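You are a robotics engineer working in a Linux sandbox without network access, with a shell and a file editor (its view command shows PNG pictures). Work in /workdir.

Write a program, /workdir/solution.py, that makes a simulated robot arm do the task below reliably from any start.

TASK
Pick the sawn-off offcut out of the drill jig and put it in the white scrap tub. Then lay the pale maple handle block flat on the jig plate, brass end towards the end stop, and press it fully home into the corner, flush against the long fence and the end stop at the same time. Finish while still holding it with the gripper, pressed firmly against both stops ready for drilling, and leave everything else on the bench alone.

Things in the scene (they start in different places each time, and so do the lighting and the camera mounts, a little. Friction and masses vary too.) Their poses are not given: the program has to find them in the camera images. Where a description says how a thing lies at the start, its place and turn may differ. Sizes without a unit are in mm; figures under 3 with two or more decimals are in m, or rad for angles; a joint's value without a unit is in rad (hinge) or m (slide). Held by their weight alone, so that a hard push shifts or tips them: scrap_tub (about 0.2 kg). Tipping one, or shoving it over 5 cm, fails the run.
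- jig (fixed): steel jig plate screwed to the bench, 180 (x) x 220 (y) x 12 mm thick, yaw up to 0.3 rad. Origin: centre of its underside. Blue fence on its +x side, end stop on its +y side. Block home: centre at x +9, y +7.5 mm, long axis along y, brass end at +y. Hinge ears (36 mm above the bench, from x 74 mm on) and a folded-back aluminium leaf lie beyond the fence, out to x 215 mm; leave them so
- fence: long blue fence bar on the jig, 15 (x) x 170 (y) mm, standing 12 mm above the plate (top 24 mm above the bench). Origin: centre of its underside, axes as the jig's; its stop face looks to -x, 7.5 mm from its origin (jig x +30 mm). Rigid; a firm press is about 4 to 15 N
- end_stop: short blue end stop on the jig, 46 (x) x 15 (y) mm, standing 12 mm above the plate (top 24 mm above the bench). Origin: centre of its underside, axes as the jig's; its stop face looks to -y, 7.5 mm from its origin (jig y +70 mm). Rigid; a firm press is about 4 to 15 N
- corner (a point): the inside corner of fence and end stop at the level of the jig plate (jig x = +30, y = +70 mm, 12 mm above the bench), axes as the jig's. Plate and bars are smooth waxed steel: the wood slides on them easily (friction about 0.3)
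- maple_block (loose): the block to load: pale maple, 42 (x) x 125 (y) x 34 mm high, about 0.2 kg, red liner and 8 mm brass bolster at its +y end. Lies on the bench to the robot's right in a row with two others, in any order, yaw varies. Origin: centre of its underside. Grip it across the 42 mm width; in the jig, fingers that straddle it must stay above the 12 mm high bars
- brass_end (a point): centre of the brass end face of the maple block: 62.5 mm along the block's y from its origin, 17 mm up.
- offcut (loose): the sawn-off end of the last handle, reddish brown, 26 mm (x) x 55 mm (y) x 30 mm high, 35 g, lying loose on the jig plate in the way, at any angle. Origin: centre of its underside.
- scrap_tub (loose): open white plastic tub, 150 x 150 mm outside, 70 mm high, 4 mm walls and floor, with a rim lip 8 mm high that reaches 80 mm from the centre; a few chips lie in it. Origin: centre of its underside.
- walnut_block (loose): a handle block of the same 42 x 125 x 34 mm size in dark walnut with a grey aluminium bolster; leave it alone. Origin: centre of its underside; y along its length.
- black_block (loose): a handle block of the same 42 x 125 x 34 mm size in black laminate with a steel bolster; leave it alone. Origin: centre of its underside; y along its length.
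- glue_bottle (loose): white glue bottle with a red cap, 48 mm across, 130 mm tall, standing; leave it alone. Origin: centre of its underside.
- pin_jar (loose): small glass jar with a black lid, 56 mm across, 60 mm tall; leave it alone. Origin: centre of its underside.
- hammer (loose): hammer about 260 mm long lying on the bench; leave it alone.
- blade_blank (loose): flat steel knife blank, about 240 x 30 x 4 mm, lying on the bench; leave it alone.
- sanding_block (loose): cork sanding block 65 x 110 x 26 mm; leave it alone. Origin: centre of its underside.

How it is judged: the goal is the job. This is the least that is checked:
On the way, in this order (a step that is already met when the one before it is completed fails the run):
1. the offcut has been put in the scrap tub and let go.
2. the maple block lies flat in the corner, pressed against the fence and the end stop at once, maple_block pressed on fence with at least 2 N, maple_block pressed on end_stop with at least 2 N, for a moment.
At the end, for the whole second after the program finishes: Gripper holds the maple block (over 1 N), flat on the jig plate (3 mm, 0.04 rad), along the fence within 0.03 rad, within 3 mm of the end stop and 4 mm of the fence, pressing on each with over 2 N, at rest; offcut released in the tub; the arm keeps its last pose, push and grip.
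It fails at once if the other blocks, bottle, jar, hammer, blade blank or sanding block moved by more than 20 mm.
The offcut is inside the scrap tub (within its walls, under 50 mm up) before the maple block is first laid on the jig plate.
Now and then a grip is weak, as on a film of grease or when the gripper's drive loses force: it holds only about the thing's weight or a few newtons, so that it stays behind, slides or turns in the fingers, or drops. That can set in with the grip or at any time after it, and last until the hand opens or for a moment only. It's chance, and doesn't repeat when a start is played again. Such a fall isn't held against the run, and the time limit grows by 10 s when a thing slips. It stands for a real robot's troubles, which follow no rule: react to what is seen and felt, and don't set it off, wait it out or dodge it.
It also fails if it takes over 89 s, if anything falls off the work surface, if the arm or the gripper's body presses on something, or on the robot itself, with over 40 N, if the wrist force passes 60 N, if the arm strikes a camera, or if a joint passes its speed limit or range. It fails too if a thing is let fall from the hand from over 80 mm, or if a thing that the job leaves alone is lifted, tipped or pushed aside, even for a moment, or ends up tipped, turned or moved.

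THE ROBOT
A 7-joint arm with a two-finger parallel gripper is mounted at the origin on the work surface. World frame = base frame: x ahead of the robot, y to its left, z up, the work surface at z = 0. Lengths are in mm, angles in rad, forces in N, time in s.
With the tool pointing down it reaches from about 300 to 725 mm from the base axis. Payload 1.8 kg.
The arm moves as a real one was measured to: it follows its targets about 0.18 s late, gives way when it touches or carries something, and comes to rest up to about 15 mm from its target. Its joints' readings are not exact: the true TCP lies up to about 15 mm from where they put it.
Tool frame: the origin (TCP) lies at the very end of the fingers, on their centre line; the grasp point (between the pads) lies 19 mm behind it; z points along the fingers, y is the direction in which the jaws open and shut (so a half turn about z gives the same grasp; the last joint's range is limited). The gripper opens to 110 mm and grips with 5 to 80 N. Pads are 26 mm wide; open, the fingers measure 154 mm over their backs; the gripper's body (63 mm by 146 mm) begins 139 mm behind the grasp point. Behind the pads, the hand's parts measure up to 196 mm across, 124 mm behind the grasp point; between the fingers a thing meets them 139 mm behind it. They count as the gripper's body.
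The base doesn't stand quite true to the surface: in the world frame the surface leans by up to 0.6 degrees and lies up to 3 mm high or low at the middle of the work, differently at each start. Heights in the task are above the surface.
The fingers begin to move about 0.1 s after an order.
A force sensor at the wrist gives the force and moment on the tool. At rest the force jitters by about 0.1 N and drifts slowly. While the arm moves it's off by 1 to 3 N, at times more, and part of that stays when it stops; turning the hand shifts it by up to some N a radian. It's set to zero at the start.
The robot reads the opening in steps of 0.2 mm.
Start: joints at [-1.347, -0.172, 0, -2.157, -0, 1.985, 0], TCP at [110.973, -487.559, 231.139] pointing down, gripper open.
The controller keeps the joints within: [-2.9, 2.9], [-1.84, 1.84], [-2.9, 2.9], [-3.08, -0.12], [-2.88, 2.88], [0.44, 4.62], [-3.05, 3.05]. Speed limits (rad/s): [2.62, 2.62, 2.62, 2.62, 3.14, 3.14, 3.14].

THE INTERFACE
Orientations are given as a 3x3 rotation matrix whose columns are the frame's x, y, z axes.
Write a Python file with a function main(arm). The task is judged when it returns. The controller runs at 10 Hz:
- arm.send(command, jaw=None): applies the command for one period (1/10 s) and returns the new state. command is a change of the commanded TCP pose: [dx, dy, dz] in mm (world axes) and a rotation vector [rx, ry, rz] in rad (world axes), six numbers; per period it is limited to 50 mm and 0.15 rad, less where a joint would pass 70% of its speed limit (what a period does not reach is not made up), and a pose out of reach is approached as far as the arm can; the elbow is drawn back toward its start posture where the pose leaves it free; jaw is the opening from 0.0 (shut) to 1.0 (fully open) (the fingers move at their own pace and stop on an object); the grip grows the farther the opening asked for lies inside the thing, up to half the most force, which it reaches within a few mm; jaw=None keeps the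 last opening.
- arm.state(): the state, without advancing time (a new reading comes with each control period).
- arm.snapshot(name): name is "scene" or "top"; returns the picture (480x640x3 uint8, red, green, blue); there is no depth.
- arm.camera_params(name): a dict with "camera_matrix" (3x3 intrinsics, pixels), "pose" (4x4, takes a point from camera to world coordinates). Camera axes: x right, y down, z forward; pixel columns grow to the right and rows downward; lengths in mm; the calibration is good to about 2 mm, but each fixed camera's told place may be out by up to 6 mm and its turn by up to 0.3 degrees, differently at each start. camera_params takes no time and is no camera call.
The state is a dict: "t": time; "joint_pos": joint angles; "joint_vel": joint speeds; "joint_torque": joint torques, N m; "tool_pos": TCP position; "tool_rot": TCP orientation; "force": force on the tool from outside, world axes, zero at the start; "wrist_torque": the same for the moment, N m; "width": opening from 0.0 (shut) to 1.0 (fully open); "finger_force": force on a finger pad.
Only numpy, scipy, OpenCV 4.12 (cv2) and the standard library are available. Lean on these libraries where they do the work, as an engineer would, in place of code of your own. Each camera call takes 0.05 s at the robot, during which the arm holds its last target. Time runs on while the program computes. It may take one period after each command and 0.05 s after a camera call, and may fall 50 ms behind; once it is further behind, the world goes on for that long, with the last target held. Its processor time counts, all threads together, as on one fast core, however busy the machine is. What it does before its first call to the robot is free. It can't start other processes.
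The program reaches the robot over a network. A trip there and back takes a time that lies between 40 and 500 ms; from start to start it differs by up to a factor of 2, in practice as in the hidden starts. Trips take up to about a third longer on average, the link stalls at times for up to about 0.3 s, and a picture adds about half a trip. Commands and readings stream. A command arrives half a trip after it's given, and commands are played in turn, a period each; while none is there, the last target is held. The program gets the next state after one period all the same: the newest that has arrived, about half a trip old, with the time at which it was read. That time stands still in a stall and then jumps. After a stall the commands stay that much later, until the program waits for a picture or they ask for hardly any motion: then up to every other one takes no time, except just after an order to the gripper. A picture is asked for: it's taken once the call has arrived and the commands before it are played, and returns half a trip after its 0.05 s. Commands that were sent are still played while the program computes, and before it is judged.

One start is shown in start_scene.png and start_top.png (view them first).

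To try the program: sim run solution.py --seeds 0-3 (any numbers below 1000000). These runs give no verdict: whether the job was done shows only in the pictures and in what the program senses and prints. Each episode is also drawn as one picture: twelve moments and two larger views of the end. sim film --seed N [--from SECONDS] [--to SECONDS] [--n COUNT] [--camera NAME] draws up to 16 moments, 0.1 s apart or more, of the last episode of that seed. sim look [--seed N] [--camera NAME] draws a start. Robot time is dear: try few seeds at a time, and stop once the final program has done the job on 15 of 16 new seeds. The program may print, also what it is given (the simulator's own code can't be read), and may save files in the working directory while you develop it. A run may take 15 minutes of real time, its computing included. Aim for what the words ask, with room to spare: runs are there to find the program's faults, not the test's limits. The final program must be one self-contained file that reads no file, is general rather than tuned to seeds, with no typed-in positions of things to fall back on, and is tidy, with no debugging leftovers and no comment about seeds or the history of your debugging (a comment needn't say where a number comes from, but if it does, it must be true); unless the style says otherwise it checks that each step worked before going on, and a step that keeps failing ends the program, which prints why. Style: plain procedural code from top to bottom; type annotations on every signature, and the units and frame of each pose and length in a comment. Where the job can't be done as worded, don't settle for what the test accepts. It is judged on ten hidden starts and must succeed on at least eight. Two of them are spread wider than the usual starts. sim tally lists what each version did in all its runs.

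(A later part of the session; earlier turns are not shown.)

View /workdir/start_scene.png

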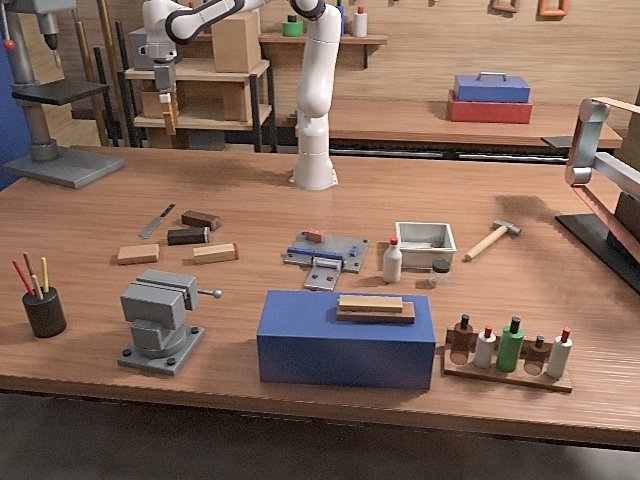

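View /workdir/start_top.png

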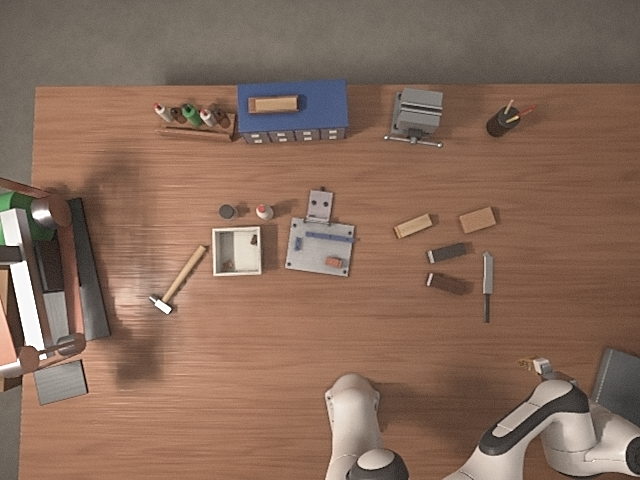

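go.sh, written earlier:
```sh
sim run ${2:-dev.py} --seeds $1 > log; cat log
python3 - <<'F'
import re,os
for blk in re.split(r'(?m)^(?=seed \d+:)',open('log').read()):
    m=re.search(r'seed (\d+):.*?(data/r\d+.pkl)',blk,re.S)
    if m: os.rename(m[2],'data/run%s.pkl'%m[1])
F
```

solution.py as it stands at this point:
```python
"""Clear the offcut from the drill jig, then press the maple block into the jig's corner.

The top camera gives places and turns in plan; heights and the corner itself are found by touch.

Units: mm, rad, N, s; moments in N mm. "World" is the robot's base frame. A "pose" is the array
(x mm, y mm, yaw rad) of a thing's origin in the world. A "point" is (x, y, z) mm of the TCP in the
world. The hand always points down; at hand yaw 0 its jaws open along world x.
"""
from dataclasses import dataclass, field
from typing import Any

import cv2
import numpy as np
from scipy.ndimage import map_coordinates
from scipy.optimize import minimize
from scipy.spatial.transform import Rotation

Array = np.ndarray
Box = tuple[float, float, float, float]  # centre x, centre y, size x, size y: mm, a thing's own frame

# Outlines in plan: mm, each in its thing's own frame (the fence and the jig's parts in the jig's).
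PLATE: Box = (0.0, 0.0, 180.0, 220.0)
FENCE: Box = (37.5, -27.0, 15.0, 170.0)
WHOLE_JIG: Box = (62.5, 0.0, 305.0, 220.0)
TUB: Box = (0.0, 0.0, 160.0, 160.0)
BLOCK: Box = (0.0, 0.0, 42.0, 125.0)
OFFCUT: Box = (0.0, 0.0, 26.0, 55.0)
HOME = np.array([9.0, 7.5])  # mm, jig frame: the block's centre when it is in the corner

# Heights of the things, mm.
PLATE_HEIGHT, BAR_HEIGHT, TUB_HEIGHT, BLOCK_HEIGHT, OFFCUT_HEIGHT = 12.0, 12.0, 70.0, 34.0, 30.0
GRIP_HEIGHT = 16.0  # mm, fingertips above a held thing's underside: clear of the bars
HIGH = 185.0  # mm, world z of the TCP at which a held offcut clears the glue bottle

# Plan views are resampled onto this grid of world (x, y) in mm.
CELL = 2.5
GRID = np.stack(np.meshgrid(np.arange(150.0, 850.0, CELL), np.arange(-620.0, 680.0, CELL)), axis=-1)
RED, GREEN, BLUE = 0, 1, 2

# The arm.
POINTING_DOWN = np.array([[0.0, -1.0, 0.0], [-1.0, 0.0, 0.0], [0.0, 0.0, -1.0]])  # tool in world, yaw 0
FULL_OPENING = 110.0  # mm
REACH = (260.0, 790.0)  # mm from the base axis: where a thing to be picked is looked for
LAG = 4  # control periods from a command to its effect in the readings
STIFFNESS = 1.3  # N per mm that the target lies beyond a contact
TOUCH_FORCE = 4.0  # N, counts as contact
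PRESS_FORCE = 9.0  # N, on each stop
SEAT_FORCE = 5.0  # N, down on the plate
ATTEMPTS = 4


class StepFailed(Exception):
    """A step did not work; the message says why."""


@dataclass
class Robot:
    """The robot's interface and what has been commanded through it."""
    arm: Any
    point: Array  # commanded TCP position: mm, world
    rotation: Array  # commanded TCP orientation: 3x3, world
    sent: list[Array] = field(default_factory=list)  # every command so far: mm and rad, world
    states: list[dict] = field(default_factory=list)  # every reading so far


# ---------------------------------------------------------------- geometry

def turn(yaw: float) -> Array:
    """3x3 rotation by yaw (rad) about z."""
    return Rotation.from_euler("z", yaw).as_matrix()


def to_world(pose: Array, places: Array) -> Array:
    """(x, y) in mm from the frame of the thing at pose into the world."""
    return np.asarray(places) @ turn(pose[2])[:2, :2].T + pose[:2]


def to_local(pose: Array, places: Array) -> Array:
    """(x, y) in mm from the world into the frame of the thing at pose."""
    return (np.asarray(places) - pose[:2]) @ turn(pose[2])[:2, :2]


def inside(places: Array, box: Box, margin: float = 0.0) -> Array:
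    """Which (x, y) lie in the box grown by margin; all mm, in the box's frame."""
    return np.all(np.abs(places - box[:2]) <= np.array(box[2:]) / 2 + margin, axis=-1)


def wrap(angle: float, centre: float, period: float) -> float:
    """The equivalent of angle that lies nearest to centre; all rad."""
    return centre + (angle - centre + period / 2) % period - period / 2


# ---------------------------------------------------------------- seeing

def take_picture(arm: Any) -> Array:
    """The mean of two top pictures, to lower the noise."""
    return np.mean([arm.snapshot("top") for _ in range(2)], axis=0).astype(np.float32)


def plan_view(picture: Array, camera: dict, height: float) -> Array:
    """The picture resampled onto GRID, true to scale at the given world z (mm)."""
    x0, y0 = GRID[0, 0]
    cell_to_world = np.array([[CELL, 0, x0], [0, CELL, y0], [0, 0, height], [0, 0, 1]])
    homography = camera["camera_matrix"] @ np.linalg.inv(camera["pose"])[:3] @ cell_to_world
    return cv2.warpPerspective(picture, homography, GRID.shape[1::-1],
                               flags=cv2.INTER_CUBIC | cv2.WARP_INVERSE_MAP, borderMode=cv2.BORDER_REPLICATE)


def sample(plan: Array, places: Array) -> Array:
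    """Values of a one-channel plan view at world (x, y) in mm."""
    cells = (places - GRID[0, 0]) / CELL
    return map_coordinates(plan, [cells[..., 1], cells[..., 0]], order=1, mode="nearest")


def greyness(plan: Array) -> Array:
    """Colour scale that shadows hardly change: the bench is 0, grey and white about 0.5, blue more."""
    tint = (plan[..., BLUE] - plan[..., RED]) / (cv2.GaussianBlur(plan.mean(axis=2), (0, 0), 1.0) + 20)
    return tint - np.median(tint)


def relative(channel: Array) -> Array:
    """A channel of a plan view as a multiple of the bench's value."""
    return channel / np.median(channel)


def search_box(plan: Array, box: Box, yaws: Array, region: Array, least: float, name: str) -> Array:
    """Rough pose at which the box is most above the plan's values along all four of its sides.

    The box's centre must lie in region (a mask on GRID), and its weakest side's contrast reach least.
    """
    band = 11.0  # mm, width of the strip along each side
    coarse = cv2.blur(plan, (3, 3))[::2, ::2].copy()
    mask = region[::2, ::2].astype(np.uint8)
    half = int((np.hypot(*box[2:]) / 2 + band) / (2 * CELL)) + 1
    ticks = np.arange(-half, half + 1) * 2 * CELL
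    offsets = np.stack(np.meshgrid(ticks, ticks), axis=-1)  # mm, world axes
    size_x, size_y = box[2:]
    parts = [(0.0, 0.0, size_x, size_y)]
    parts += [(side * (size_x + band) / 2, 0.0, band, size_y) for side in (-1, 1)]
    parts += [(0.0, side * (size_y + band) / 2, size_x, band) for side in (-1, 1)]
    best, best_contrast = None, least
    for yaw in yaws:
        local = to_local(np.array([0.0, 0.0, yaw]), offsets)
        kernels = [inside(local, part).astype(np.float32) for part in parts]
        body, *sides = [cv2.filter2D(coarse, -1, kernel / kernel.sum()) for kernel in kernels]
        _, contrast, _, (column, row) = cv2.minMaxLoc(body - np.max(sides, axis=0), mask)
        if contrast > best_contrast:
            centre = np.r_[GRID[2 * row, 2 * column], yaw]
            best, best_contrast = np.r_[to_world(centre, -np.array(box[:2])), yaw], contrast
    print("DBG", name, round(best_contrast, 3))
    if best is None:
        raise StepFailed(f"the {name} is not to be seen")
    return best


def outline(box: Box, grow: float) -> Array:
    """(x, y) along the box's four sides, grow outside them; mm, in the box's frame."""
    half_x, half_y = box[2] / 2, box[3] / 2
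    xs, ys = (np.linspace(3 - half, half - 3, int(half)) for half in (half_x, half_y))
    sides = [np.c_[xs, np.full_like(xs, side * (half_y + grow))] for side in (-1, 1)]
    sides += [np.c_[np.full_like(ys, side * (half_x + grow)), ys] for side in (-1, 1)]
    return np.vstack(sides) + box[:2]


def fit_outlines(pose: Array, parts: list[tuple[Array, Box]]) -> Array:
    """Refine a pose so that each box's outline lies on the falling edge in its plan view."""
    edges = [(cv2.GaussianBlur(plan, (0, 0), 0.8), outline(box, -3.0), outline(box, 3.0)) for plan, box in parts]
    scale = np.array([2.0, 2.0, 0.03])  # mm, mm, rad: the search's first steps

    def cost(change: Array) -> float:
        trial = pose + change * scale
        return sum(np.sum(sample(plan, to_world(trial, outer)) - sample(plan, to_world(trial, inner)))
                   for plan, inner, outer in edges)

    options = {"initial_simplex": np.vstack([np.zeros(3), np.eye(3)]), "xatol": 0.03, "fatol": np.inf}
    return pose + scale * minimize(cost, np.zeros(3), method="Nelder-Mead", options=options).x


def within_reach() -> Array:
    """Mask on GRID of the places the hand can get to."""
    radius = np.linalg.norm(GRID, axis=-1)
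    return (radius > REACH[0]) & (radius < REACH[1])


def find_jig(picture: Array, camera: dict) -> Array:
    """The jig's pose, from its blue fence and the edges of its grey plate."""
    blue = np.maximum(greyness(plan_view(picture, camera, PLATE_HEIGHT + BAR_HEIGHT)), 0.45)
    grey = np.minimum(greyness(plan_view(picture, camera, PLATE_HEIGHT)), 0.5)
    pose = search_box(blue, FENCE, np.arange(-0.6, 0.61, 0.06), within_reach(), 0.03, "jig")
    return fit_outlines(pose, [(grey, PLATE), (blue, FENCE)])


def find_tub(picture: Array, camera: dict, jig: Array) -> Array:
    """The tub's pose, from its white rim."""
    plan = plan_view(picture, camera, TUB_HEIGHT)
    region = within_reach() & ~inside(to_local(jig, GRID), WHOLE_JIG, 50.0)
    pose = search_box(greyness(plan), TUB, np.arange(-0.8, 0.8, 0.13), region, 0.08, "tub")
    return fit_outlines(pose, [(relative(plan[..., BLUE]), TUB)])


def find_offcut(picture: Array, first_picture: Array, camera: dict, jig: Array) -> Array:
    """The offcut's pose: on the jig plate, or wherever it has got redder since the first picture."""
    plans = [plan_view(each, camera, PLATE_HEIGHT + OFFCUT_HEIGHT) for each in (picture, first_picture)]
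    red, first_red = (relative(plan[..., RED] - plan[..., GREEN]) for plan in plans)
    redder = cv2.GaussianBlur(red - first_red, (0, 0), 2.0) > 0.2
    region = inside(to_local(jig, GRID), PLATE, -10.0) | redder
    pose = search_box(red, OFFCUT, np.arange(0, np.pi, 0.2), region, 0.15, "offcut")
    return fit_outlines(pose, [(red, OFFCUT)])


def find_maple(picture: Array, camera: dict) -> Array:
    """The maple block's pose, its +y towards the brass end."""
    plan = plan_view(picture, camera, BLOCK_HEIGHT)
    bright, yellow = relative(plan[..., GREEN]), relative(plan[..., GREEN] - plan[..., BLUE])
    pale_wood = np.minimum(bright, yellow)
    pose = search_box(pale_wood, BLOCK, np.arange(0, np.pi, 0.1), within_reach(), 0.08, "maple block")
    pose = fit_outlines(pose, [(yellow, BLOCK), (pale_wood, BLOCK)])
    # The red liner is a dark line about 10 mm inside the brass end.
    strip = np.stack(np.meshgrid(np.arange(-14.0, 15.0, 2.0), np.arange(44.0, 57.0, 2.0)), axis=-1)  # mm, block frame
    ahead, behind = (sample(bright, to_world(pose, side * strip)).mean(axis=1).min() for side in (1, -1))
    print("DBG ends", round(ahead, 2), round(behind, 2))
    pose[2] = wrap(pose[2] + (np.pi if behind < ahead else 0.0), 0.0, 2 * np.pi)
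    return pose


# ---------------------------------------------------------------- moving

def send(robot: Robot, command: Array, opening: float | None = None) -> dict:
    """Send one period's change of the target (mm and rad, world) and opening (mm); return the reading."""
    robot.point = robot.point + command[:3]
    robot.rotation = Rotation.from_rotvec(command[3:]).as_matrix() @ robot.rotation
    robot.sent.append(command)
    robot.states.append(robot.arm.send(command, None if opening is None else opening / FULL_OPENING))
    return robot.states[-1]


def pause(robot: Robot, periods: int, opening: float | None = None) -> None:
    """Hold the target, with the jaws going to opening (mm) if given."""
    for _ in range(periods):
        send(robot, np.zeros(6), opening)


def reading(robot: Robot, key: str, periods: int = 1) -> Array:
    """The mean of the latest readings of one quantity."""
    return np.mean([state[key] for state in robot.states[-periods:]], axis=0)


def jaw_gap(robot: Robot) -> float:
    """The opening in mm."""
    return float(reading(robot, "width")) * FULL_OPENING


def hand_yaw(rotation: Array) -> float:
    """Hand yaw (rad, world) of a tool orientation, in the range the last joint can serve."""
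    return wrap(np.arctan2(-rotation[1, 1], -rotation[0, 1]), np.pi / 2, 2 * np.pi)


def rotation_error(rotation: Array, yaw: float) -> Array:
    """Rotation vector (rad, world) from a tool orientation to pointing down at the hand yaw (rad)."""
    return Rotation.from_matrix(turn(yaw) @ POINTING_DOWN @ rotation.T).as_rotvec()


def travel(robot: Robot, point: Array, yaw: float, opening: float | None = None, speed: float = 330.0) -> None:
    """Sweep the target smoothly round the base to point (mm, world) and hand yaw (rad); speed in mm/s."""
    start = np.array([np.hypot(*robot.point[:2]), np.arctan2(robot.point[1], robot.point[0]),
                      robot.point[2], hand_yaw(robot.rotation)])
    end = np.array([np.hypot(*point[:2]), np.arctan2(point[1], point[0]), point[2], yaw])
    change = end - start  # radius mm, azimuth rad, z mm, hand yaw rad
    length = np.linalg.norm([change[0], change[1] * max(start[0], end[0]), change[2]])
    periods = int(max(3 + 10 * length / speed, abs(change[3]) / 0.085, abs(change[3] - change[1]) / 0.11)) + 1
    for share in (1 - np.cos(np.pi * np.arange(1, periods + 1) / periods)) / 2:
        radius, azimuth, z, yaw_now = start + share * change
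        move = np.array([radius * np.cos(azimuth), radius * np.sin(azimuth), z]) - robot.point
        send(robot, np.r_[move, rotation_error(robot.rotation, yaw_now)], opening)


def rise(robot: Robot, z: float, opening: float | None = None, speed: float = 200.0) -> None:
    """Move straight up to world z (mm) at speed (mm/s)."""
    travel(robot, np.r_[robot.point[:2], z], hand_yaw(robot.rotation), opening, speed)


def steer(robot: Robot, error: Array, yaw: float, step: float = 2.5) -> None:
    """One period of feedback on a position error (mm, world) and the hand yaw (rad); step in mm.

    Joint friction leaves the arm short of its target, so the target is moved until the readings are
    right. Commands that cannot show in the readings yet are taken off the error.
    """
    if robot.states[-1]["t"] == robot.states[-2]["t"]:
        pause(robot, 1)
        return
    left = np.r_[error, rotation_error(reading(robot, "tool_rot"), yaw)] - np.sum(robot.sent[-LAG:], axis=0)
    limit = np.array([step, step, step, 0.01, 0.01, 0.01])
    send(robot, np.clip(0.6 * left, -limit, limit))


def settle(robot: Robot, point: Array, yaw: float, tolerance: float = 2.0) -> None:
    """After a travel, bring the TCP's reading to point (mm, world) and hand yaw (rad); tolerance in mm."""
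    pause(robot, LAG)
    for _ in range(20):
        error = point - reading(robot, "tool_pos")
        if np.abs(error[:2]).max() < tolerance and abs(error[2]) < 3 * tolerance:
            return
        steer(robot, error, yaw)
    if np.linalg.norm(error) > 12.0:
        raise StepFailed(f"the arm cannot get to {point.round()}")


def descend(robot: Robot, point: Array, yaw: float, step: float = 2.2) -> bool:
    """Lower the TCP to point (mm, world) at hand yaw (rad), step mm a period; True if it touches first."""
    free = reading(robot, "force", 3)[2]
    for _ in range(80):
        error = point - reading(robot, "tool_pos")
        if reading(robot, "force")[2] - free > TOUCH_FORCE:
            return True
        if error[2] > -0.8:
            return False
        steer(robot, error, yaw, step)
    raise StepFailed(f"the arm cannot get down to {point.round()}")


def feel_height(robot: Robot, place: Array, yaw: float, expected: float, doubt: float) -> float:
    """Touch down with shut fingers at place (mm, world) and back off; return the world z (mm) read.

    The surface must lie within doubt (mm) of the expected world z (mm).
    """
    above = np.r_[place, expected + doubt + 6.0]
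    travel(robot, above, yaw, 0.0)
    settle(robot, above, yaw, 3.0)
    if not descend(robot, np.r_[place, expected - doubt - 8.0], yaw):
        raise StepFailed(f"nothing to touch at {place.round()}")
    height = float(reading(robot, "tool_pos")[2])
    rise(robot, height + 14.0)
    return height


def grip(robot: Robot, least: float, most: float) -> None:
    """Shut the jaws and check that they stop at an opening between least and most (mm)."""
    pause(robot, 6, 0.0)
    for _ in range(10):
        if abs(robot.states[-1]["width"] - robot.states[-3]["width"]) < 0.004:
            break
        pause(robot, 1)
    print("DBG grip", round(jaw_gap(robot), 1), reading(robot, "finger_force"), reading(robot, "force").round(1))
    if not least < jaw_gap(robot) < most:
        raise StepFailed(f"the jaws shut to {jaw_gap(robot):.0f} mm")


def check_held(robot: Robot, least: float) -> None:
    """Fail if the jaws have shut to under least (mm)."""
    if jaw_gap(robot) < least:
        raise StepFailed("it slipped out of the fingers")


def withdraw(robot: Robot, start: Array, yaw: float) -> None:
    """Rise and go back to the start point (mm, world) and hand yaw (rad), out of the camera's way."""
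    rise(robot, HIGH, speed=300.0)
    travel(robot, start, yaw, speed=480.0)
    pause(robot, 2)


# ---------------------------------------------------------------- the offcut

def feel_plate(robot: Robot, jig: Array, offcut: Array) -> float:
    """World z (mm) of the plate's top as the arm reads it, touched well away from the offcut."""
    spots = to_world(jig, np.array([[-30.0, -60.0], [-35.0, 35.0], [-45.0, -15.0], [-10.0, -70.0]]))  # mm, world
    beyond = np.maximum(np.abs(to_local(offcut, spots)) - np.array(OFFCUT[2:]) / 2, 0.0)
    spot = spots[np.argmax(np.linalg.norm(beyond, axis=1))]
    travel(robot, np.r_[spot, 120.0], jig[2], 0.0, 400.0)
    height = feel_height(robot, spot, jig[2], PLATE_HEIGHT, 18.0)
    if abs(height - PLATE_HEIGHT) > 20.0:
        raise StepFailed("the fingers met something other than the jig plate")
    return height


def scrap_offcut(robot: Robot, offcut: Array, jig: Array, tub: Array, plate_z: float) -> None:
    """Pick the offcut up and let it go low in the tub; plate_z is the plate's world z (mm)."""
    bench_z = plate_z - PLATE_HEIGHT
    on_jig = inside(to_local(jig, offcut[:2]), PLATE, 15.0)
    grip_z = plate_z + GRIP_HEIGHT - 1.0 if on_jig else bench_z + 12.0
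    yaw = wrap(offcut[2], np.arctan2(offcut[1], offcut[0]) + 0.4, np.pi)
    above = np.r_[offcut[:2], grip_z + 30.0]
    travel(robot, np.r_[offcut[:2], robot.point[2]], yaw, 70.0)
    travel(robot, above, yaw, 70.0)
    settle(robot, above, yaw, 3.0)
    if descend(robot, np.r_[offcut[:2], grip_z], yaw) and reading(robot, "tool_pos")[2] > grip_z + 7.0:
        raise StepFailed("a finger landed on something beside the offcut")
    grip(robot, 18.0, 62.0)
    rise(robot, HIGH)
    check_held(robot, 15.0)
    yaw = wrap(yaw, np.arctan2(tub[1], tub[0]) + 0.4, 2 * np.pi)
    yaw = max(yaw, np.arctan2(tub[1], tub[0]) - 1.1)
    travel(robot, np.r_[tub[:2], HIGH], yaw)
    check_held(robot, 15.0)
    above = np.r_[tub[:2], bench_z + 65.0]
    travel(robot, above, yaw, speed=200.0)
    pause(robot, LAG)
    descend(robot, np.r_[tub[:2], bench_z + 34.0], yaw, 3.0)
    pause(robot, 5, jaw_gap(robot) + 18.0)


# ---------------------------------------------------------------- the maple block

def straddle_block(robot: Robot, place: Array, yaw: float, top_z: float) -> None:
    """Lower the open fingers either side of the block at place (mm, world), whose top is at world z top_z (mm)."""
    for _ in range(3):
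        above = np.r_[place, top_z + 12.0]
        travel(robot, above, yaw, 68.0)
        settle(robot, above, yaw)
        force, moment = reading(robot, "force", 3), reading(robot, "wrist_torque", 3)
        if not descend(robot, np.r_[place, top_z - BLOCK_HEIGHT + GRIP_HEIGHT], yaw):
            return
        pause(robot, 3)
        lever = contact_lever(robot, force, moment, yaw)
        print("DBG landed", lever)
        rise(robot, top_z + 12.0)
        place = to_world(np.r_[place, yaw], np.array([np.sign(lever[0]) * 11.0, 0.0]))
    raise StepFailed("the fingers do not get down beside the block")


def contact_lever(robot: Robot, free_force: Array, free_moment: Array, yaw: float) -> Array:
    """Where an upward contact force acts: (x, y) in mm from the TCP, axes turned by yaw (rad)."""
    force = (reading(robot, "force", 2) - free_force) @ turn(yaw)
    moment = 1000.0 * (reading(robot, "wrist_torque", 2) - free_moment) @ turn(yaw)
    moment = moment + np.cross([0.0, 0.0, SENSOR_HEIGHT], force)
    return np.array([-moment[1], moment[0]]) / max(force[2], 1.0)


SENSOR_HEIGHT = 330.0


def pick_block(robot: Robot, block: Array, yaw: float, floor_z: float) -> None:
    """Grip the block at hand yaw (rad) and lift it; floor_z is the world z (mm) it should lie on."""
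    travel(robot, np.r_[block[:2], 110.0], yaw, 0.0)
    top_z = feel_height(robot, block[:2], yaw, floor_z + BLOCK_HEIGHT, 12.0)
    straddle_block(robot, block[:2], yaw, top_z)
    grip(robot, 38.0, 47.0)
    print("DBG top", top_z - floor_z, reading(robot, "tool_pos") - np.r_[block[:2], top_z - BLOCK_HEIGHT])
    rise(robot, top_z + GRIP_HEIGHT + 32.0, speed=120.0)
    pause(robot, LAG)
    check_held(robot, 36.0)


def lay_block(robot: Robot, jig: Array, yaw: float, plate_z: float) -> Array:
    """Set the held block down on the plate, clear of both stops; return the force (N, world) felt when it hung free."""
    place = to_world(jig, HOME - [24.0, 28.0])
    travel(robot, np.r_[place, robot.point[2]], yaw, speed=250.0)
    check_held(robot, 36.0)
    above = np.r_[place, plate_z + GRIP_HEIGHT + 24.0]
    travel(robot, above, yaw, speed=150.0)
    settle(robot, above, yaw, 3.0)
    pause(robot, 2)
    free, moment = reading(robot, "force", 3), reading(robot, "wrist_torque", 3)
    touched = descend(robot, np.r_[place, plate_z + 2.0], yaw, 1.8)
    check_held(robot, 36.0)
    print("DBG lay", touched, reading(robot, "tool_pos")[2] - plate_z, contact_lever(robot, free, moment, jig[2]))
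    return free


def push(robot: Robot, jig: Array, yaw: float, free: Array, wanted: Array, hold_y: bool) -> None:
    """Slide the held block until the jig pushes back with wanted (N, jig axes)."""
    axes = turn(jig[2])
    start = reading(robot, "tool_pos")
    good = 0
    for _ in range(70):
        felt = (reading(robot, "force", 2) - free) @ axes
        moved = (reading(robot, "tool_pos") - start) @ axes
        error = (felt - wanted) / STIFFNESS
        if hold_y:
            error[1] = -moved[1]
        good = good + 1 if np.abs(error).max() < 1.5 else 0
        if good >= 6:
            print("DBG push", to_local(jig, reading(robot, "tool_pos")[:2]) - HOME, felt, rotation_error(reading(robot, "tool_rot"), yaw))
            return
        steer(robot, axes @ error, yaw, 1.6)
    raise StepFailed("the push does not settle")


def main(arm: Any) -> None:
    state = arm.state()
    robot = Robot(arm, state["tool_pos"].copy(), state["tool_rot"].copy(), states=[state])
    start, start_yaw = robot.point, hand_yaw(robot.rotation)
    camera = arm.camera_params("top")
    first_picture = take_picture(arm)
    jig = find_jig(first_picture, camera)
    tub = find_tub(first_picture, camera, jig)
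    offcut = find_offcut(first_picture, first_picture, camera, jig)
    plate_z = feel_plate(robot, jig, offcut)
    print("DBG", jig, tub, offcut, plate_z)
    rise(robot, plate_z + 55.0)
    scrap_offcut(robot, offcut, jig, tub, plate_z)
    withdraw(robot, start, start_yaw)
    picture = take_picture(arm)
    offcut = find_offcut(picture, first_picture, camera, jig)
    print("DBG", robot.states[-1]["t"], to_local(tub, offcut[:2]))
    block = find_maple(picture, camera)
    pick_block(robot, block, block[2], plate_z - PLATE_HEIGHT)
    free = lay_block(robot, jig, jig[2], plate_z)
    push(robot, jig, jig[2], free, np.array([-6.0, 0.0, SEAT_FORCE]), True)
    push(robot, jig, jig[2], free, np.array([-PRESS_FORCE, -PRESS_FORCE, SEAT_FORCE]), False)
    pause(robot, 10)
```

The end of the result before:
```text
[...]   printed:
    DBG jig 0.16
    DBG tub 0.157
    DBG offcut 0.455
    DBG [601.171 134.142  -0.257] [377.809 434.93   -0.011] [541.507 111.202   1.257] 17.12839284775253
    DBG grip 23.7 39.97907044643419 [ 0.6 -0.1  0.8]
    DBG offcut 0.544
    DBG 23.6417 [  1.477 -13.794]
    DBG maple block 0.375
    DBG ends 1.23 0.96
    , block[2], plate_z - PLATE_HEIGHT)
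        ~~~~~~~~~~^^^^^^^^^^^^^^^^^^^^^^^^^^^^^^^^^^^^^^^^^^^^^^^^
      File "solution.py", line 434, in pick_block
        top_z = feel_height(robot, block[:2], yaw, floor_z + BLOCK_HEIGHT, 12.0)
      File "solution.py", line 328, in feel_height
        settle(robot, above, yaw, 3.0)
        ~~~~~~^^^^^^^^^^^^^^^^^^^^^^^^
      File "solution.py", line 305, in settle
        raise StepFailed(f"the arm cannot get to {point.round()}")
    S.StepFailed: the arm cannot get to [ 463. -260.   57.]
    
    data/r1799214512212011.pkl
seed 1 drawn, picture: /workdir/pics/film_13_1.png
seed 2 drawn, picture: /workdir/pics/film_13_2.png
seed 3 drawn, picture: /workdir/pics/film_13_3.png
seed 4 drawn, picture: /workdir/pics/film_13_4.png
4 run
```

```bash
cd /workdir; cat > show.py <<'E'
import pickle,sys,numpy as np
from solution import *
np.set_printoptions(suppress=True,precision=1,linewidth=220,floatmode='fixed')
log=pickle.load(open(f'data/run{sys.argv[1]}.pkl','rb'))[0]
P=log[0][2]['tool_pos'].copy()
for i,(c,j,s) in enumerate(log):
    P+=c[:3]
    if float(sys.argv[2])<=s['t']<=float(sys.argv[3]) and i%int(sys.argv[4] if len(sys.argv)>4 else 1)==0:
        y=hand_yaw(s['tool_rot'])
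        print('%.1f'%s['t'],s['tool_pos'],P-s['tool_pos'],'y%.3f'%y,(rotation_error(s['tool_rot'],y)[:2]*1000).astype(int),'F',s['force'],'M',(s['wrist_torque']*1000).astype(int),'%.1f %.0f'%(s['width']*110,s['finger_force']))
E
python3 show.py 3 0 40 2; python3 -c "
import pickle
for c,j,s in pickle.load(open('data/run3.pkl','rb'))[0][-60::6]: print(s['joint_pos'].round(2),c.round(3))"
```

```text
0.9 [ 111.1 -488.0  232.1] [ 3.5  1.0 -0.6] y0.224 [2 0] F [-0.1 -0.1  0.1] M [1 0 0] 110.1 0
1.1 [ 112.0 -487.8  232.1] [30.0  9.3 -5.1] y0.226 [2 0] F [-0.8 -0.2 -0.5] M [-29 105   0] 74.5 0
1.3 [ 126.3 -484.2  232.0] [ 66.5  26.2 -13.6] y0.230 [ 2 -2] F [-1.3 -1.0  0.6] M [-78 158   0] 7.0 0
1.5 [ 169.9 -468.1  227.4] [ 89.0  47.7 -21.0] y0.228 [  0 -11] F [-2.0 -3.0 -0.2] M [-115  133   -4] 0.4 0
1.7 [ 238.6 -435.0  215.6] [ 90.7  72.3 -23.7] y0.217 [  0 -12] F [ 1.7 -3.9  2.0] M [-148   17   -5] 0.4 0
1.9 [ 309.2 -385.2  201.4] [ 82.7  98.2 -25.4] y0.202 [  0 -11] F [ 0.6 -4.2 -0.2] M [-153  -65    2] 0.4 0
2.1 [ 380.1 -310.3  185.0] [ 57.5 109.2 -24.8] y0.181 [ 0 -9] F [-1.6 -1.4  0.9] M [-120 -143   -1] 0.4 0
2.3 [ 430.0 -228.6  169.8] [ 33.5 112.3 -24.0] y0.160 [ 1 -9] F [ 2.6  1.1 -0.3] M [ -51 -186   -1] 0.4 0
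2.5 [ 462.4 -137.6  154.0] [ 10.2  94.1 -20.3] y0.136 [ 2 -9] F [-0.8 -1.0  1.0] M [  28 -191   -6] 0.4 0
2.7 [474.1 -63.9 141.5] [ -1.8  72.4 -16.4] y0.115 [ 4 -9] F [2.2 1.4 0.7] M [  92 -163   -2] 0.4 0
2.9 [474.7 -10.2 132.4] [ -4.9  45.7 -11.9] y0.098 [ 8 -9] F [-0.5  0.9 -1.6] M [ 140 -121   -6] 0.4 0
3.1 [471.0  28.0 125.9] [ -1.5  10.8 -11.5] y0.082 [10 -8] F [-1.1  1.0 -0.1] M [132 -92  -7] 0.4 0
3.3 [469.6  38.5 122.6] [ -0.2   0.4 -44.6] y0.072 [ 7 -4] F [-0.5 -0.3  0.2] M [ 53 -67 -10] 0.4 0
3.5 [470.8  38.5 104.5] [ -1.4   0.4 -62.8] y0.060 [-1  2] F [-0.7  1.0  1.0] M [-17 -83  -4] 0.4 0
3.7 [469.6  36.6  65.9] [ -0.2   2.3 -29.9] y0.058 [-3  0] F [0.5 0.1 0.2] M [-58 -96   1] 0.4 0
3.9 [467.3  39.2  37.8] [ 2.1 -0.3 -1.8] y0.057 [-15 -12] F [ 1.0  0.7 -0.5] M [ -45 -128    1] 0.4 0
4.1 [467.6  40.8  33.5] [ 3.1 -2.7  0.3] y0.057 [-17 -12] F [ 0.2 -0.4 -0.0] M [ -59 -137   -2] 0.4 0
4.3 [469.1  40.9  33.7] [ 1.9 -4.0 -4.3] y0.055 [-12  -8] F [-0.4 -1.1 -0.7] M [ -51 -100   -4] 0.4 0
4.5 [471.9  39.4  34.0] [-3.0 -2.0 -9.0] y0.052 [0 0] F [-0.2  0.1  0.2] M [ -19 -112   -3] 0.4 0
4.7 [470.7  38.6  31.1] [ -2.1  -1.1 -10.5] y0.050 [1 0] F [-0.1  0.1 -0.4] M [-10 -83   0] 0.4 0
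4.9 [469.5  38.5  26.5] [  0.0  -1.1 -10.3] y0.049 [0 0] F [-0.1 -0.2 -0.7] M [-24 -81  -2] 0.4 0
5.1 [469.9  38.7  21.8] [ -1.3  -0.9 -10.0] y0.049 [0 1] F [ 0.6 -0.2 -0.2] M [-12 -97   2] 0.4 0
5.3 [469.6  39.2  17.2] [-1.0 -1.7 -9.8] y0.049 [0 0] F [-0.1 -0.2  0.0] M [-14 -95   0] 0.4 0
5.5 [469.4  39.0  12.7] [-0.3 -1.7 -9.7] y0.049 [0 0] F [ 0.5 -0.2 -0.9] M [-14 -92   1] 0.4 0
5.7 [469.8  38.8  10.4] [-1.0 -1.3 -7.3] y0.050 [1 0] F [-2.9 -0.5  9.0] M [-120 1024   11] 0.4 4
5.9 [469.8  38.7  10.3] [-1.0 -1.1  6.0] y0.050 [2 0] F [-3.2  1.3  9.7] M [ 525 1041    5] 0.4 5
6.1 [470.3  38.1  11.2] [-1.5 -0.6 13.4] y0.050 [4 2] F [-0.2 -0.2 -0.2] M [ 42 -71   0] 0.4 0
6.3 [471.1  34.8  14.4] [-2.3  2.7 20.4] y0.045 [7 4] F [-0.3 -0.1 -0.7] M [-14 -81  -6] 0.4 0
6.5 [470.7  34.0  21.0] [-2.0  3.5 34.3] y0.041 [9 4] F [-0.9 -0.0 -0.9] M [  2 -80  -1] 0.4 0
6.7 [471.0  34.0  36.9] [-2.2  3.5 28.7] y0.035 [12  3] F [ 0.4  0.4 -0.3] M [  8 -78   0] 0.4 0
6.9 [472.2  33.8  56.3] [-1.5 24.7  9.3] y0.030 [15  7] F [ 0.1 -0.2  0.3] M [-17 -75   3] 0.4 0
7.1 [472.1  42.8  61.7] [-0.6 58.2  3.9] y0.045 [14 10] F [ 1.3 -1.4 -1.8] M [-142  -48    5] 61.3 0
7.3 [471.6  70.4  63.9] [-1.1 52.1  1.7] y0.066 [11 14] F [-0.6 -1.6  0.1] M [-73 -67   2] 69.7 0
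7.5 [469.4 112.3  66.3] [ 1.2 10.2 -5.7] y0.080 [ 8 18] F [ 0.7  1.1 -0.4] M [236 -32  -5] 70.1 0
7.7 [467.8 119.8  64.2] [ 2.8  2.7 -8.6] y0.079 [ 8 14] F [ 0.1 -0.3  0.3] M [ 63 -68   0] 70.1 0
7.9 [465.3 116.7  58.5] [ 5.3  5.8 -2.9] y0.072 [8 2] F [-0.6  0.0  0.3] M [-15 -82   7] 70.1 0
8.1 [464.5 116.1  55.6] [ 6.1  6.4 -0.1] y0.071 [ 8 -3] F [-0.3 -0.6 -0.3] M [ 12 -98   1] 70.1 0
8.3 [465.0 116.7  55.9] [10.1 10.4 -0.5] y0.072 [ 8 -2] F [-0.1 -0.6 -0.2] M [  8 -93  -5] 70.1 0
8.5 [467.4 118.1  56.8] [ 8.2  9.7 -1.7] y0.067 [7 1] F [ 0.1 -0.4 -0.5] M [ -3 -88   0] 70.1 0
8.7 [469.7 120.2  56.7] [ 4.9  7.5 -2.3] y0.064 [6 2] F [-0.2  0.2 -0.4] M [  21 -105   -8] 70.1 0
8.9 [469.4 120.3  55.5] [ 6.6  9.1 -5.5] y0.062 [5 0] F [ 0.0 -0.4 -0.3] M [  5 -88   0] 70.1 0
9.1 [470.0 121.1  53.9] [ 5.9  8.4 -8.3] y0.059 [2 0] F [ 0.4 -0.4 -0.2] M [ -9 -89   1] 70.1 0
9.3 [470.7 122.3  49.2] [ 4.7  7.0 -8.1] y0.058 [0 0] F [-0.5 -0.7 -0.2] M [  1 -92   4] 70.1 0
9.5 [470.7 122.7  44.6] [ 5.3  6.9 -7.8] y0.058 [ 0 -1] F [-0.2 -0.4  0.5] M [-10 -93   1] 70.1 0
9.7 [471.5 122.9  40.4] [ 3.9  6.3 -8.0] y0.056 [-1 -1] F [ 0.1 -0.7  0.2] M [-16 -95   1] 70.1 0
9.9 [472.2 123.4  36.1] [ 2.3  5.5 -8.2] y0.056 [-1  0] F [-0.2 -0.6  0.5] M [-14 -98  -2] 70.1 0
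10.1 [472.3 123.7  32.0] [ 2.0  4.8 -5.7] y0.056 [-2 -1] F [-0.5  0.1 -0.2] M [-14 -89   0] 70.1 0
10.3 [472.5 123.7  29.0] [ 0.9  4.2 -3.4] y0.055 [-2 -2] F [-0.4 -0.7 -0.4] M [-14 -95  -5] 70.1 0
10.5 [472.9 123.7  28.0] [-0.3  3.9 -3.5] y0.055 [-2 -1] F [-0.3 -0.1 -0.1] M [-10 -92  -9] 70.1 0
10.7 [473.0 123.7  27.8] [-1.2  3.4 -3.8] y0.056 [-1 -1] F [-0.0 -0.2 -0.5] M [ -9 -95  -4] 70.1 0
10.9 [473.1 123.7  27.1] [-2.3  3.0 -3.8] y0.056 [-1 -1] F [-0.2 -0.2 -0.1] M [ -6 -99  -4] 70.1 0
11.1 [473.1 123.6  26.8] [-3.2  2.8 -3.8] y0.055 [-1 -1] F [-0.0 -0.0 -0.3] M [-14 -94   0] 70.1 0
11.3 [472.7 123.4  26.1] [-3.5  2.6 -3.3] y0.056 [ 0 -1] F [-0.1 -0.2 -0.3] M [ -8 -94   4] 70.1 0
11.5 [472.0 123.1  25.4] [-2.9  2.8 -2.6] y0.056 [ 0 -1] F [-0.3 -0.1 -0.2] M [ -3 -94  -2] 70.1 0
11.7 [471.8 123.0  25.0] [-2.7  2.9 -2.3] y0.056 [0 0] F [-0.4 -0.1  1.4] M [  0 -10   2] 23.7 40
11.9 [471.9 123.0  25.1] [-2.8  2.9 -2.3] y0.056 [0 0] F [-0.7 -0.2  1.5] M [-1 48 -6] 23.7 40
12.1 [471.9 123.0  25.0] [-2.8  2.9  8.6] y0.056 [0 0] F [-0.6 -0.3  1.8] M [-31  58  -8] 23.7 40
12.3 [472.0 123.5  25.4] [-2.9  2.5 37.9] y0.054 [0 0] F [-0.2 -0.5 -1.1] M [ -11 -110    4] 23.7 40
12.5 [471.4 123.8  37.5] [-2.3  2.2 66.3] y0.055 [2 0] F [ 0.3 -0.6 -1.8] M [  5 -84  -3] 23.7 40
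12.7 [473.6 123.2  74.5] [-4.4  2.7 69.9] y0.055 [5 1] F [ 1.0  0.7 -1.8] M [  12 -118   -3] 23.7 40
12.9 [474.7 122.5 120.7] [-5.6  3.5 53.4] y0.054 [7 7] F [ 2.0  1.0 -0.0] M [   9 -108    1] 23.7 40
13.1 [473.8 121.8 158.5] [-4.7  4.2 26.5] y0.054 [ 9 11] F [ 0.4  0.0 -0.0] M [  7 -69  -6] 23.7 40
13.3 [473.1 121.5 178.3] [ 2.9 17.9  6.7] y0.053 [ 9 12] F [-0.6 -0.6  1.4] M [-22 -51  -2] 23.7 40
13.5 [473.9 125.3 182.1] [19.1 52.7  2.9] y0.055 [ 9 14] F [-1.2 -1.7 -2.0] M [-121  -12    0] 23.7 40
13.7 [482.2 148.2 185.2] [28.9 86.7 -0.2] y0.058 [ 6 22] F [-0.5 -3.0 -0.9] M [-189    2    2] 23.7 40
13.9 [497.4 195.5 186.7] [ 25.6 100.4  -1.7] y0.064 [ 1 26] F [-0.4 -1.0 -1.5] M [-117  -62    0] 23.7 40
14.1 [510.7 263.0 185.4] [16.6 79.9 -0.4] y0.069 [-10  19] F [-2.7  1.4  0.1] M [ -11 -113    0] 23.7 40
14.3 [516.3 324.2 183.2] [11.7 36.2  1.8] y0.072 [-22   7] F [ 0.7  0.2 -1.9] M [  99 -122  -10] 23.7 40
14.5 [519.0 355.9 181.5] [ 8.9  4.5 -8.1] y0.072 [-22   1] F [-0.2  1.5 -0.4] M [ 116 -105  -12] 23.7 40
14.7 [521.2 362.1 177.1] [  6.7  -1.7 -34.0] y0.069 [-20  -4] F [-0.9  1.2  0.4] M [   2 -139   -6] 23.7 40
14.9 [523.3 360.0 161.7] [  4.7   0.4 -56.2] y0.064 [-14 -14] F [-1.2 -0.9  1.2] M [ -67 -138    4] 23.7 40
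14.9 [523.3 360.0 161.7] [  4.7   0.4 -86.6] y0.064 [-14 -14] F [-1.2 -0.9  1.2] M [ -67 -138    4] 23.7 40
15.3 [525.9 362.3 101.5] [  2.0  -1.9 -37.9] y0.065 [-10 -23] F [-0.9  0.0 -1.1] M [ -41 -151    0] 23.7 40
15.5 [526.8 362.8  84.6] [  1.2  -2.4 -21.0] y0.064 [-13 -19] F [ 0.8 -0.2 -0.3] M [ -32 -167    0] 23.7 40
15.7 [526.1 362.1  66.1] [ 1.9 -1.7 -2.5] y0.064 [-11 -20] F [ 0.8 -0.7 -1.2] M [ -38 -161    0] 23.7 40
15.9 [526.7 361.9  62.5] [ 2.8 -2.8 -4.9] y0.064 [ -9 -19] F [ 0.0 -0.4 -0.1] M [ -17 -184   -3] 23.7 40
16.1 [527.5 361.8  62.5] [  1.6  -2.8 -10.9] y0.064 [ -7 -16] F [-0.5 -0.6 -0.4] M [ -55 -137   -4] 23.7 40
16.3 [529.1 362.0  60.7] [ -0.4  -3.7 -15.1] y0.059 [-5 -5] F [ 0.3 -0.5 -0.6] M [  -7 -154    0] 23.7 40
16.5 [527.9 361.8  56.1] [  0.7  -4.1 -16.6] y0.058 [-3 -1] F [-0.7 -0.4 -0.4] M [  -5 -108   -1] 23.7 40
16.7 [527.3 360.6  49.4] [  1.8  -2.6 -15.8] y0.056 [-1  0] F [ 0.3 -0.6 -0.4] M [  -2 -110    0] 23.7 40
16.9 [527.1 359.8  42.9] [  2.1  -1.7 -13.5] y0.055 [1 1] F [-0.5  1.0 -0.1] M [  0 -99   1] 23.7 40
17.1 [527.7 359.4  37.1] [ 1.8 -1.0 -7.8] y0.055 [2 1] F [ 0.3  0.3 -1.2] M [   2 -118    6] 23.7 40
17.3 [528.2 359.3  32.4] [ 1.1 -0.3 -3.4] y0.055 [3 2] F [ 0.2 -0.6 -0.8] M [   4 -104    0] 23.7 40
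17.5 [528.3 359.3  30.8] [ 1.0 -0.2 -1.9] y0.055 [4 2] F [-0.2 -0.2 -0.5] M [  14 -103    0] 23.7 40
17.7 [528.5 359.2  30.8] [ 0.8 -0.1 -1.9] y0.055 [4 3] F [ 0.1 -0.0 -0.2] M [  12 -106    2] 28.5 0
17.9 [528.8 359.1  30.9] [ 0.5 -0.1  2.8] y0.056 [5 4] F [ 0.1  0.0 -0.2] M [  15 -103    3] 41.5 0
18.1 [528.9 359.0  30.8] [ 0.3  0.1 37.1] y0.056 [6 5] F [-0.1 -0.2 -0.0] M [ 24 -98   3] 41.7 0
18.3 [529.9 358.0  31.3] [-0.6  1.0 89.2] y0.054 [6 6] F [ 0.3  0.3 -0.4] M [ -5 -73   4] 41.7 0
18.5 [532.5 357.6  50.3] [ -3.3   1.4 116.5] y0.052 [ 7 10] F [ 1.2  0.7 -1.8] M [  30 -101   -1] 41.7 0
18.7 [535.2 357.6 100.0] [-5.9  1.5 85.0] y0.050 [ 8 15] F [ 1.1  0.7 -2.6] M [  29 -116   -1] 41.7 0
18.9 [535.0 356.1 156.6] [ 0.5 -9.2 28.9] y0.047 [ 7 21] F [ 0.3 -0.3  2.0] M [ 27 -71   6] 41.7 0
19.1 [533.5 354.9 184.7] [ 18.8 -44.4   2.4] y0.045 [ 6 23] F [-0.2 -0.5  0.9] M [ 19 -31   0] 41.7 0
19.3 [535.9 349.0 186.3] [ 38.4 -99.1   3.2] y0.038 [10 21] F [-0.0  0.4 -1.1] M [153  19  -4] 41.7 0
19.5 [554.5 316.9 186.1] [  38.9 -149.7    6.7] y0.036 [17 21] F [ 2.1  1.5 -0.8] M [212  13 -14] 41.7 0
19.7 [581.8 261.5 186.3] [  19.3 -194.9   10.5] y0.039 [22 19] F [0.3 0.6 1.0] M [219 -78  -8] 41.7 0
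19.9 [608.0 175.0 188.9] [ -18.2 -219.5   12.4] y0.046 [28 16] F [-2.9 -0.2  1.1] M [ 193 -135  -12] 41.7 0
20.1 [618.5  77.6 193.5] [ -62.8 -233.8   12.6] y0.055 [34 11] F [ 0.8 -0.3 -1.2] M [  93 -188   -3] 41.7 0
20.3 [609.3 -31.6 198.7] [-109.4 -226.8   12.3] y0.069 [37  3] F [-0.0  0.8 -1.1] M [  41 -199    2] 41.7 0
20.5 [ 584.8 -117.7  202.8] [-156.8 -225.4   13.1] y0.083 [35 -4] F [ 0.4 -1.9  1.9] M [  27 -201    0] 41.7 0
20.7 [ 535.4 -213.7  207.7] [-186.7 -192.4   12.7] y0.099 [ 23 -11] F [-2.1 -1.4 -1.4] M [ -45 -196   -5] 41.7 0
20.9 [ 472.9 -291.2  212.5] [-201.4 -156.4   11.9] y0.112 [  8 -10] F [3.3 0.1 2.2] M [ -77 -181    0] 41.7 0
21.1 [ 395.1 -357.7  217.5] [-190.6 -113.7   10.1] y0.128 [  7 -12] F [3.0 0.4 0.6] M [-137 -104   -3] 41.7 0
21.3 [ 310.5 -405.2  222.2] [-157.1  -77.5    7.9] y0.143 [  5 -11] F [-1.9  0.2 -2.3] M [-147   -3    1] 41.7 0
21.5 [ 242.5 -427.8  225.6] [-120.7  -59.2    6.0] y0.158 [ 2 -8] F [-2.9 -0.1 -0.4] M [-109   51    1] 41.7 0
21.7 [ 186.8 -438.1  228.4] [-75.7 -50.0   3.8] y0.173 [ 0 -4] F [-0.1 -0.7  0.1] M [-64  79  -2] 41.7 0
21.9 [ 153.4 -440.9  229.7] [-42.3 -47.1   2.4] y0.183 [-2  1] F [-1.5  0.2  0.4] M [-39  95   0] 41.7 0
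23.1 [ 136.5 -439.2  230.3] [-13.3 -48.0  -1.5] y0.201 [ 3 -9] F [-0.1 -0.1 -0.2] M [-27 -23  -1] 40.2 0
23.3 [ 141.1 -436.4  230.6] [ 17.1 -46.7 -11.3] y0.214 [  5 -15] F [-0.7 -0.6 -0.1] M [-36 116   1] 1.2 0
23.5 [ 165.0 -430.0  227.9] [ 47.2 -41.8 -23.4] y0.247 [  7 -10] F [-0.3 -0.4  0.3] M [ 3 95 -2] 0.4 0
23.7 [ 215.2 -419.3  213.4] [ 63.3 -29.8 -27.3] y0.315 [10 -6] F [-1.6 -1.7  0.6] M [-73  73  -2] 0.4 0
23.9 [ 276.7 -397.6  190.8] [ 71.2 -16.2 -24.8] y0.402 [ 8 -4] F [1.6 2.7 1.7] M [-57  35   1] 0.4 0
24.1 [ 341.8 -366.5  170.6] [ 69.2  -2.5 -24.0] y0.482 [ 9 -5] F [ 1.1  1.2 -1.1] M [-53 -40   2] 0.4 0
24.3 [ 407.3 -324.7  151.1] [ 53.6   2.2 -21.4] y0.563 [11 -5] F [ 1.0  0.6 -0.2] M [-24 -96   4] 0.4 0
24.5 [ 463.3 -276.3  132.3] [ 30.9  -7.8 -14.9] y0.637 [11 -6] F [-1.0  0.5  1.6] M [  37 -129    3] 0.4 0
24.7 [ 500.1 -235.8  118.5] [ 10.4 -26.6  -7.7] y0.688 [ 7 -5] F [ 2.6 -2.0  1.1] M [  85 -142    0] 0.4 0
24.9 [ 521.9 -208.2  109.7] [ -9.4 -51.4  -5.4] y0.719 [ 1 -4] F [0.4 0.7 0.7] M [ 127 -142   -8] 0.4 0
25.1 [ 528.5 -201.3  105.5] [-16.0 -58.4 -34.4] y0.727 [ 0 -4] F [ 0.0  0.4 -0.1] M [ 59 -49   1] 0.4 0
25.3 [ 533.1 -202.7   89.3] [-20.6 -56.9 -38.8] y0.727 [0 0] F [1.8 0.3 1.0] M [ -9 -48   4] 0.4 0
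25.5 [ 535.5 -203.5   58.0] [-23.0 -56.1  -7.4] y0.725 [-6 -4] F [ 0.1 -1.3 -0.3] M [-29 -49  -1] 0.4 0
25.7 [ 535.3 -203.8   45.3] [-22.8 -55.8   5.3] y0.723 [-9 -8] F [-0.3 -0.4 -0.6] M [-37 -59   0] 0.4 0
25.9 [ 536.0 -204.1   45.5] [-28.5 -60.5   9.1] y0.724 [-8 -6] F [-0.2  0.2  0.2] M [  1 -49  -3] 0.4 0
26.1 [ 536.4 -207.6   47.1] [-33.9 -62.0   8.0] y0.718 [-4 -2] F [-1.0  0.9 -1.5] M [ 17 -44  -6] 0.4 0
26.3 [ 534.0 -214.3   49.9] [-36.4 -60.3   4.8] y0.707 [0 0] F [ 0.6  0.2 -0.3] M [-18 -52   2] 0.4 0
26.5 [ 529.0 -218.9   49.6] [-36.5 -60.7   5.9] y0.698 [ 1 -3] F [-0.3  0.0 -0.4] M [  3 -36   1] 0.4 0
26.7 [ 524.4 -222.8   49.5] [-36.9 -61.8   6.2] y0.690 [ 3 -4] F [ 0.0  0.2 -0.5] M [  7 -55   8] 0.4 0
26.9 [ 519.7 -227.3   50.3] [-33.9 -62.4   5.4] y0.692 [ 5 -4] F [ 0.2 -0.0 -0.1] M [ 19 -47  -8] 0.4 0
27.1 [ 515.5 -233.3   50.8] [-30.1 -61.3   5.1] y0.700 [ 7 -4] F [-0.2 -0.1 -0.4] M [  4 -27   4] 0.4 0
27.3 [ 513.6 -238.7   50.9] [-29.0 -60.9   4.7] y0.705 [ 8 -3] F [-0.6  0.7 -0.5] M [ 15 -46  -1] 0.4 0
27.5 [ 511.3 -243.7   50.9] [-26.1 -60.9   4.5] y0.709 [ 9 -3] F [-0.1  0.3 -0.8] M [ 20 -37   0] 0.4 0
27.7 [ 508.9 -248.8   50.9] [-22.2 -60.3   4.5] y0.713 [ 8 -3] F [ 0.0 -0.9 -0.0] M [  5 -41   1] 0.4 0
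[-0.11  0.04 -0.36 -1.96 -0.    2.    1.  ] [-3.9427e+01 -2.3278e+01  2.0690e+00  0.0000e+00 -0.0000e+00  8.0000e-03]
[-0.43 -0.19 -0.52 -2.16 -0.12  1.99  0.52] [-1.8389e+01 -2.7580e+00  8.8400e-01  0.0000e+00 -0.0000e+00  3.0000e-03]
[-0.73 -0.33 -0.48 -2.28 -0.18  1.97  0.25] [ 3.035e+00  1.830e-01 -8.330e-01 -0.000e+00  0.000e+00  3.000e-03]
[-0.75 -0.3  -0.37 -2.29 -0.13  2.01  0.25] [32.146  9.733 -8.871 -0.     0.     0.035]
[-0.63 -0.08 -0.11 -2.24 -0.02  2.17  0.32] [26.901 23.619 -8.871  0.    -0.     0.035]
[-0.46  0.12  0.06 -2.13 -0.02  2.24  0.47] [ 2.013  2.834 -0.833  0.    -0.     0.003]
[-0.43  0.22  0.07 -2.11 -0.02  2.32  0.49] [0. 0. 0. 0. 0. 0.]
[-0.43  0.27  0.06 -2.11 -0.02  2.37  0.49] [-2.50e+00 -2.50e+00  5.95e-01 -0.00e+00 -0.00e+00 -1.00e-03]
[-0.43  0.25  0.03 -2.12 -0.02  2.37  0.49] [-2.5e+00 -2.5e+00  3.7e-01  1.0e-03 -1.0e-03  4.0e-03]
[-0.44  0.24  0.01 -2.15 -0.02  2.38  0.45] [-5.31e-01 -2.50e+00 -1.51e-01  2.00e-03 -0.00e+00  1.00e-03]
```

```bash
cd /workdir; python3 - <<'E'
s=open('solution.py').read()
s=s.replace("""    periods = int(max(3 + 10 * length / speed, abs(change[3]) / 0.085,""","""    periods = int(max(3 + 10 * length / speed, length / 29.0, abs(change[3]) / 0.085,""")
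s=s.replace("grip(robot, 38.0, 47.0)","grip(robot, 36.5, 46.0)")
s=s.replace("""        if error[2] > -0.8:
            return False
        steer(robot, error, yaw, step)""","""        if error[2] > -0.8:
            return False
        steer(robot, error - [0.0, 0.0, 1.5], yaw, step)""")
open('solution.py','w').write(s)
E
bash go.sh 1-4
```

```text
seed 1: ran (50.93 s, 0.94 s of it while the program computed)
  peaks (forces smoothed over 0.04 s; joint_speed as a share of its limit): {'wrist_N': 12.38, 'joint_speed': 0.44}
  printed:
    DBG jig 0.15
    DBG tub 0.223
    DBG offcut 0.565
    DBG [483.143 184.032   0.271] [333.803 386.603   0.015] [448.605 128.647   2.096] 14.45473689989296
    DBG grip 23.7 39.96858498081565 [-0.   1.7  1. ]
    DBG offcut 0.543
    DBG 24.5167 [-6.805  2.233]
    DBG maple block 0.556
    DBG ends 1.06 1.64
    DBG grip 39.6 39.86825881071127 [-0.4  0.2  1. ]
    DBG top 34.13635549663812 [ 0.895 -0.629 15.396]
    DBG lay True 15.487101498880747 [-2.05  16.605]
    Traceback (most recent call last):
      File "/workdir/dev.py", line 14, in main
        try: S.main(w)
             ~~~~~~^^^
      File "solution.py", line 498, in main
        push(robot, jig, jig[2], free, np.array([-6.0, 0.0, SEAT_FORCE]), True)
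        ~~~~^^^^^^^^^^^^^^^^^^^^^^^^^^^^^^^^^^^^^^^^^^^^^^^^^^^^^^^^^^^^^^^^^^^
      File "solution.py", line 475, in push
        raise StepFailed("the push does not settle")
    S.StepFailed: the push does not settle
    
    data/r1799214566715157.pkl
seed 2: ran (50.53 s, 0.95 s of it while the program computed)
  peaks (forces smoothed over 0.04 s; joint_speed as a share of its limit): {'wrist_N': 9.59, 'joint_speed': 0.37}
  printed:
    DBG jig 0.161
    DBG tub 0.232
    DBG offcut 0.637
    DBG [623.996   5.469  -0.251] [362.015 290.727  -0.107] [585.521  30.008   1.57 ] 12.932384637655993
    DBG grip 23.7 39.99862499535084 [-0.4  0.1  2.5]
    DBG offcut 0.642
    DBG 25.0583 [ 1.364 -4.692]
    DBG maple block 0.454
    DBG ends 0.93 1.35
    DBG grip 39.6 39.93949110995118 [-0.3 -0.1  0.5]
    DBG top 32.84002041574481 [ 1.319 -0.364 12.586]
    DBG lay True 13.196475518449077 [-1.37 41.75]
    Traceback (most recent call last):
      File "/workdir/dev.py", line 14, in main
        try: S.main(w)
             ~~~~~~^^^
      File "solution.py", line 498, in main
        push(robot, jig, jig[2], free, np.array([-6.0, 0.0, SEAT_FORCE]), True)
        ~~~~^^^^^^^^^^^^^^^^^^^^^^^^^^^^^^^^^^^^^^^^^^^^^^^^^^^^^^^^^^^^^^^^^^^
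      File "solution.py", line 475, in push
        raise StepFailed("the push does not settle")
    S.StepFailed: the push does not settle
    
    data/r1799214566316411.pkl
seed 3: ran (47.57 s, 0.92 s of it while the program computed)
  peaks (forces smoothed over 0.04 s; joint_speed as a share of its limit): {'wrist_N': 11.9, 'joint_speed': 0.34}
  printed:
    DBG jig 0.137
    DBG tub 0.18
    DBG offcut 0.627
    DBG [475.951 109.3     0.049] [527.962 360.429   0.001] [470.552 122.479   0.056] 10.40290690796353
    DBG grip 23.7 39.98788520693779 [-0.7 -0.2  1.5]
    DBG offcut 0.723
    DBG 23.1417 [-11.769 -10.035]
    DBG maple block 0.576
    DBG ends 0.91 1.46
    DBG grip 39.6 39.98859450191958 [-0.1  0.1  0.3]
    DBG top 34.26169555093692 [ 0.666 -0.363 15.085]
    DBG lay True 15.720881076565906 [-16.682  39.799]
    Traceback (most recent call last):
      File "/workdir/dev.py", line 14, in main
        try: S.main(w)
             ~~~~~~^^^
      File "solution.py", line 498, in main
        push(robot, jig, jig[2], free, np.array([-6.0, 0.0, SEAT_FORCE]), True)
        ~~~~^^^^^^^^^^^^^^^^^^^^^^^^^^^^^^^^^^^^^^^^^^^^^^^^^^^^^^^^^^^^^^^^^^^
      File "solution.py", line 475, in push
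        raise StepFailed("the push does not settle")
    S.StepFailed: the push does not settle
    
    data/r1799214563716881.pkl
seed 4: ran (16.84 s, 0.51 s of it while the program computed)
  peaks (forces smoothed over 0.04 s; joint_speed as a share of its limit): {'wrist_N': 9.85, 'joint_speed': 0.42}
  printed:
    DBG jig 0.16
    DBG tub 0.157
    DBG offcut 0.455
    DBG [601.171 134.142  -0.257] [377.809 434.93   -0.011] [541.507 111.202   1.257] 17.103685700203705
    DBG grip 25.8 1.4771674387156963 [0.8 0.  0.6]
    ack (most recent call last):
      File "/workdir/dev.py", line 14, in main
        try: S.main(w)
             ~~~~~~^^^
      File "solution.py", line 490, in main
        scrap_offcut(robot, offcut, jig, tub, plate_z)
        ~~~~~~~~~~~~^^^^^^^^^^^^^^^^^^^^^^^^^^^^^^^^^^
      File "solution.py", line 389, in scrap_offcut
        check_held(robot, 15.0)
        ~~~~~~~~~~^^^^^^^^^^^^^
      File "solution.py", line 351, in check_held
        raise StepFailed("it slipped out of the fingers")
    S.StepFailed: it slipped out of the fingers
    
    data/r1799214550647266.pkl
seed 1 drawn, picture: /workdir/pics/film_17_1.png
seed 2 drawn, picture: /workdir/pics/film_17_2.png
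seed 3 drawn, picture: /workdir/pics/film_17_3.png
seed 4 drawn, picture: /workdir/pics/film_17_4.png
4 run
```

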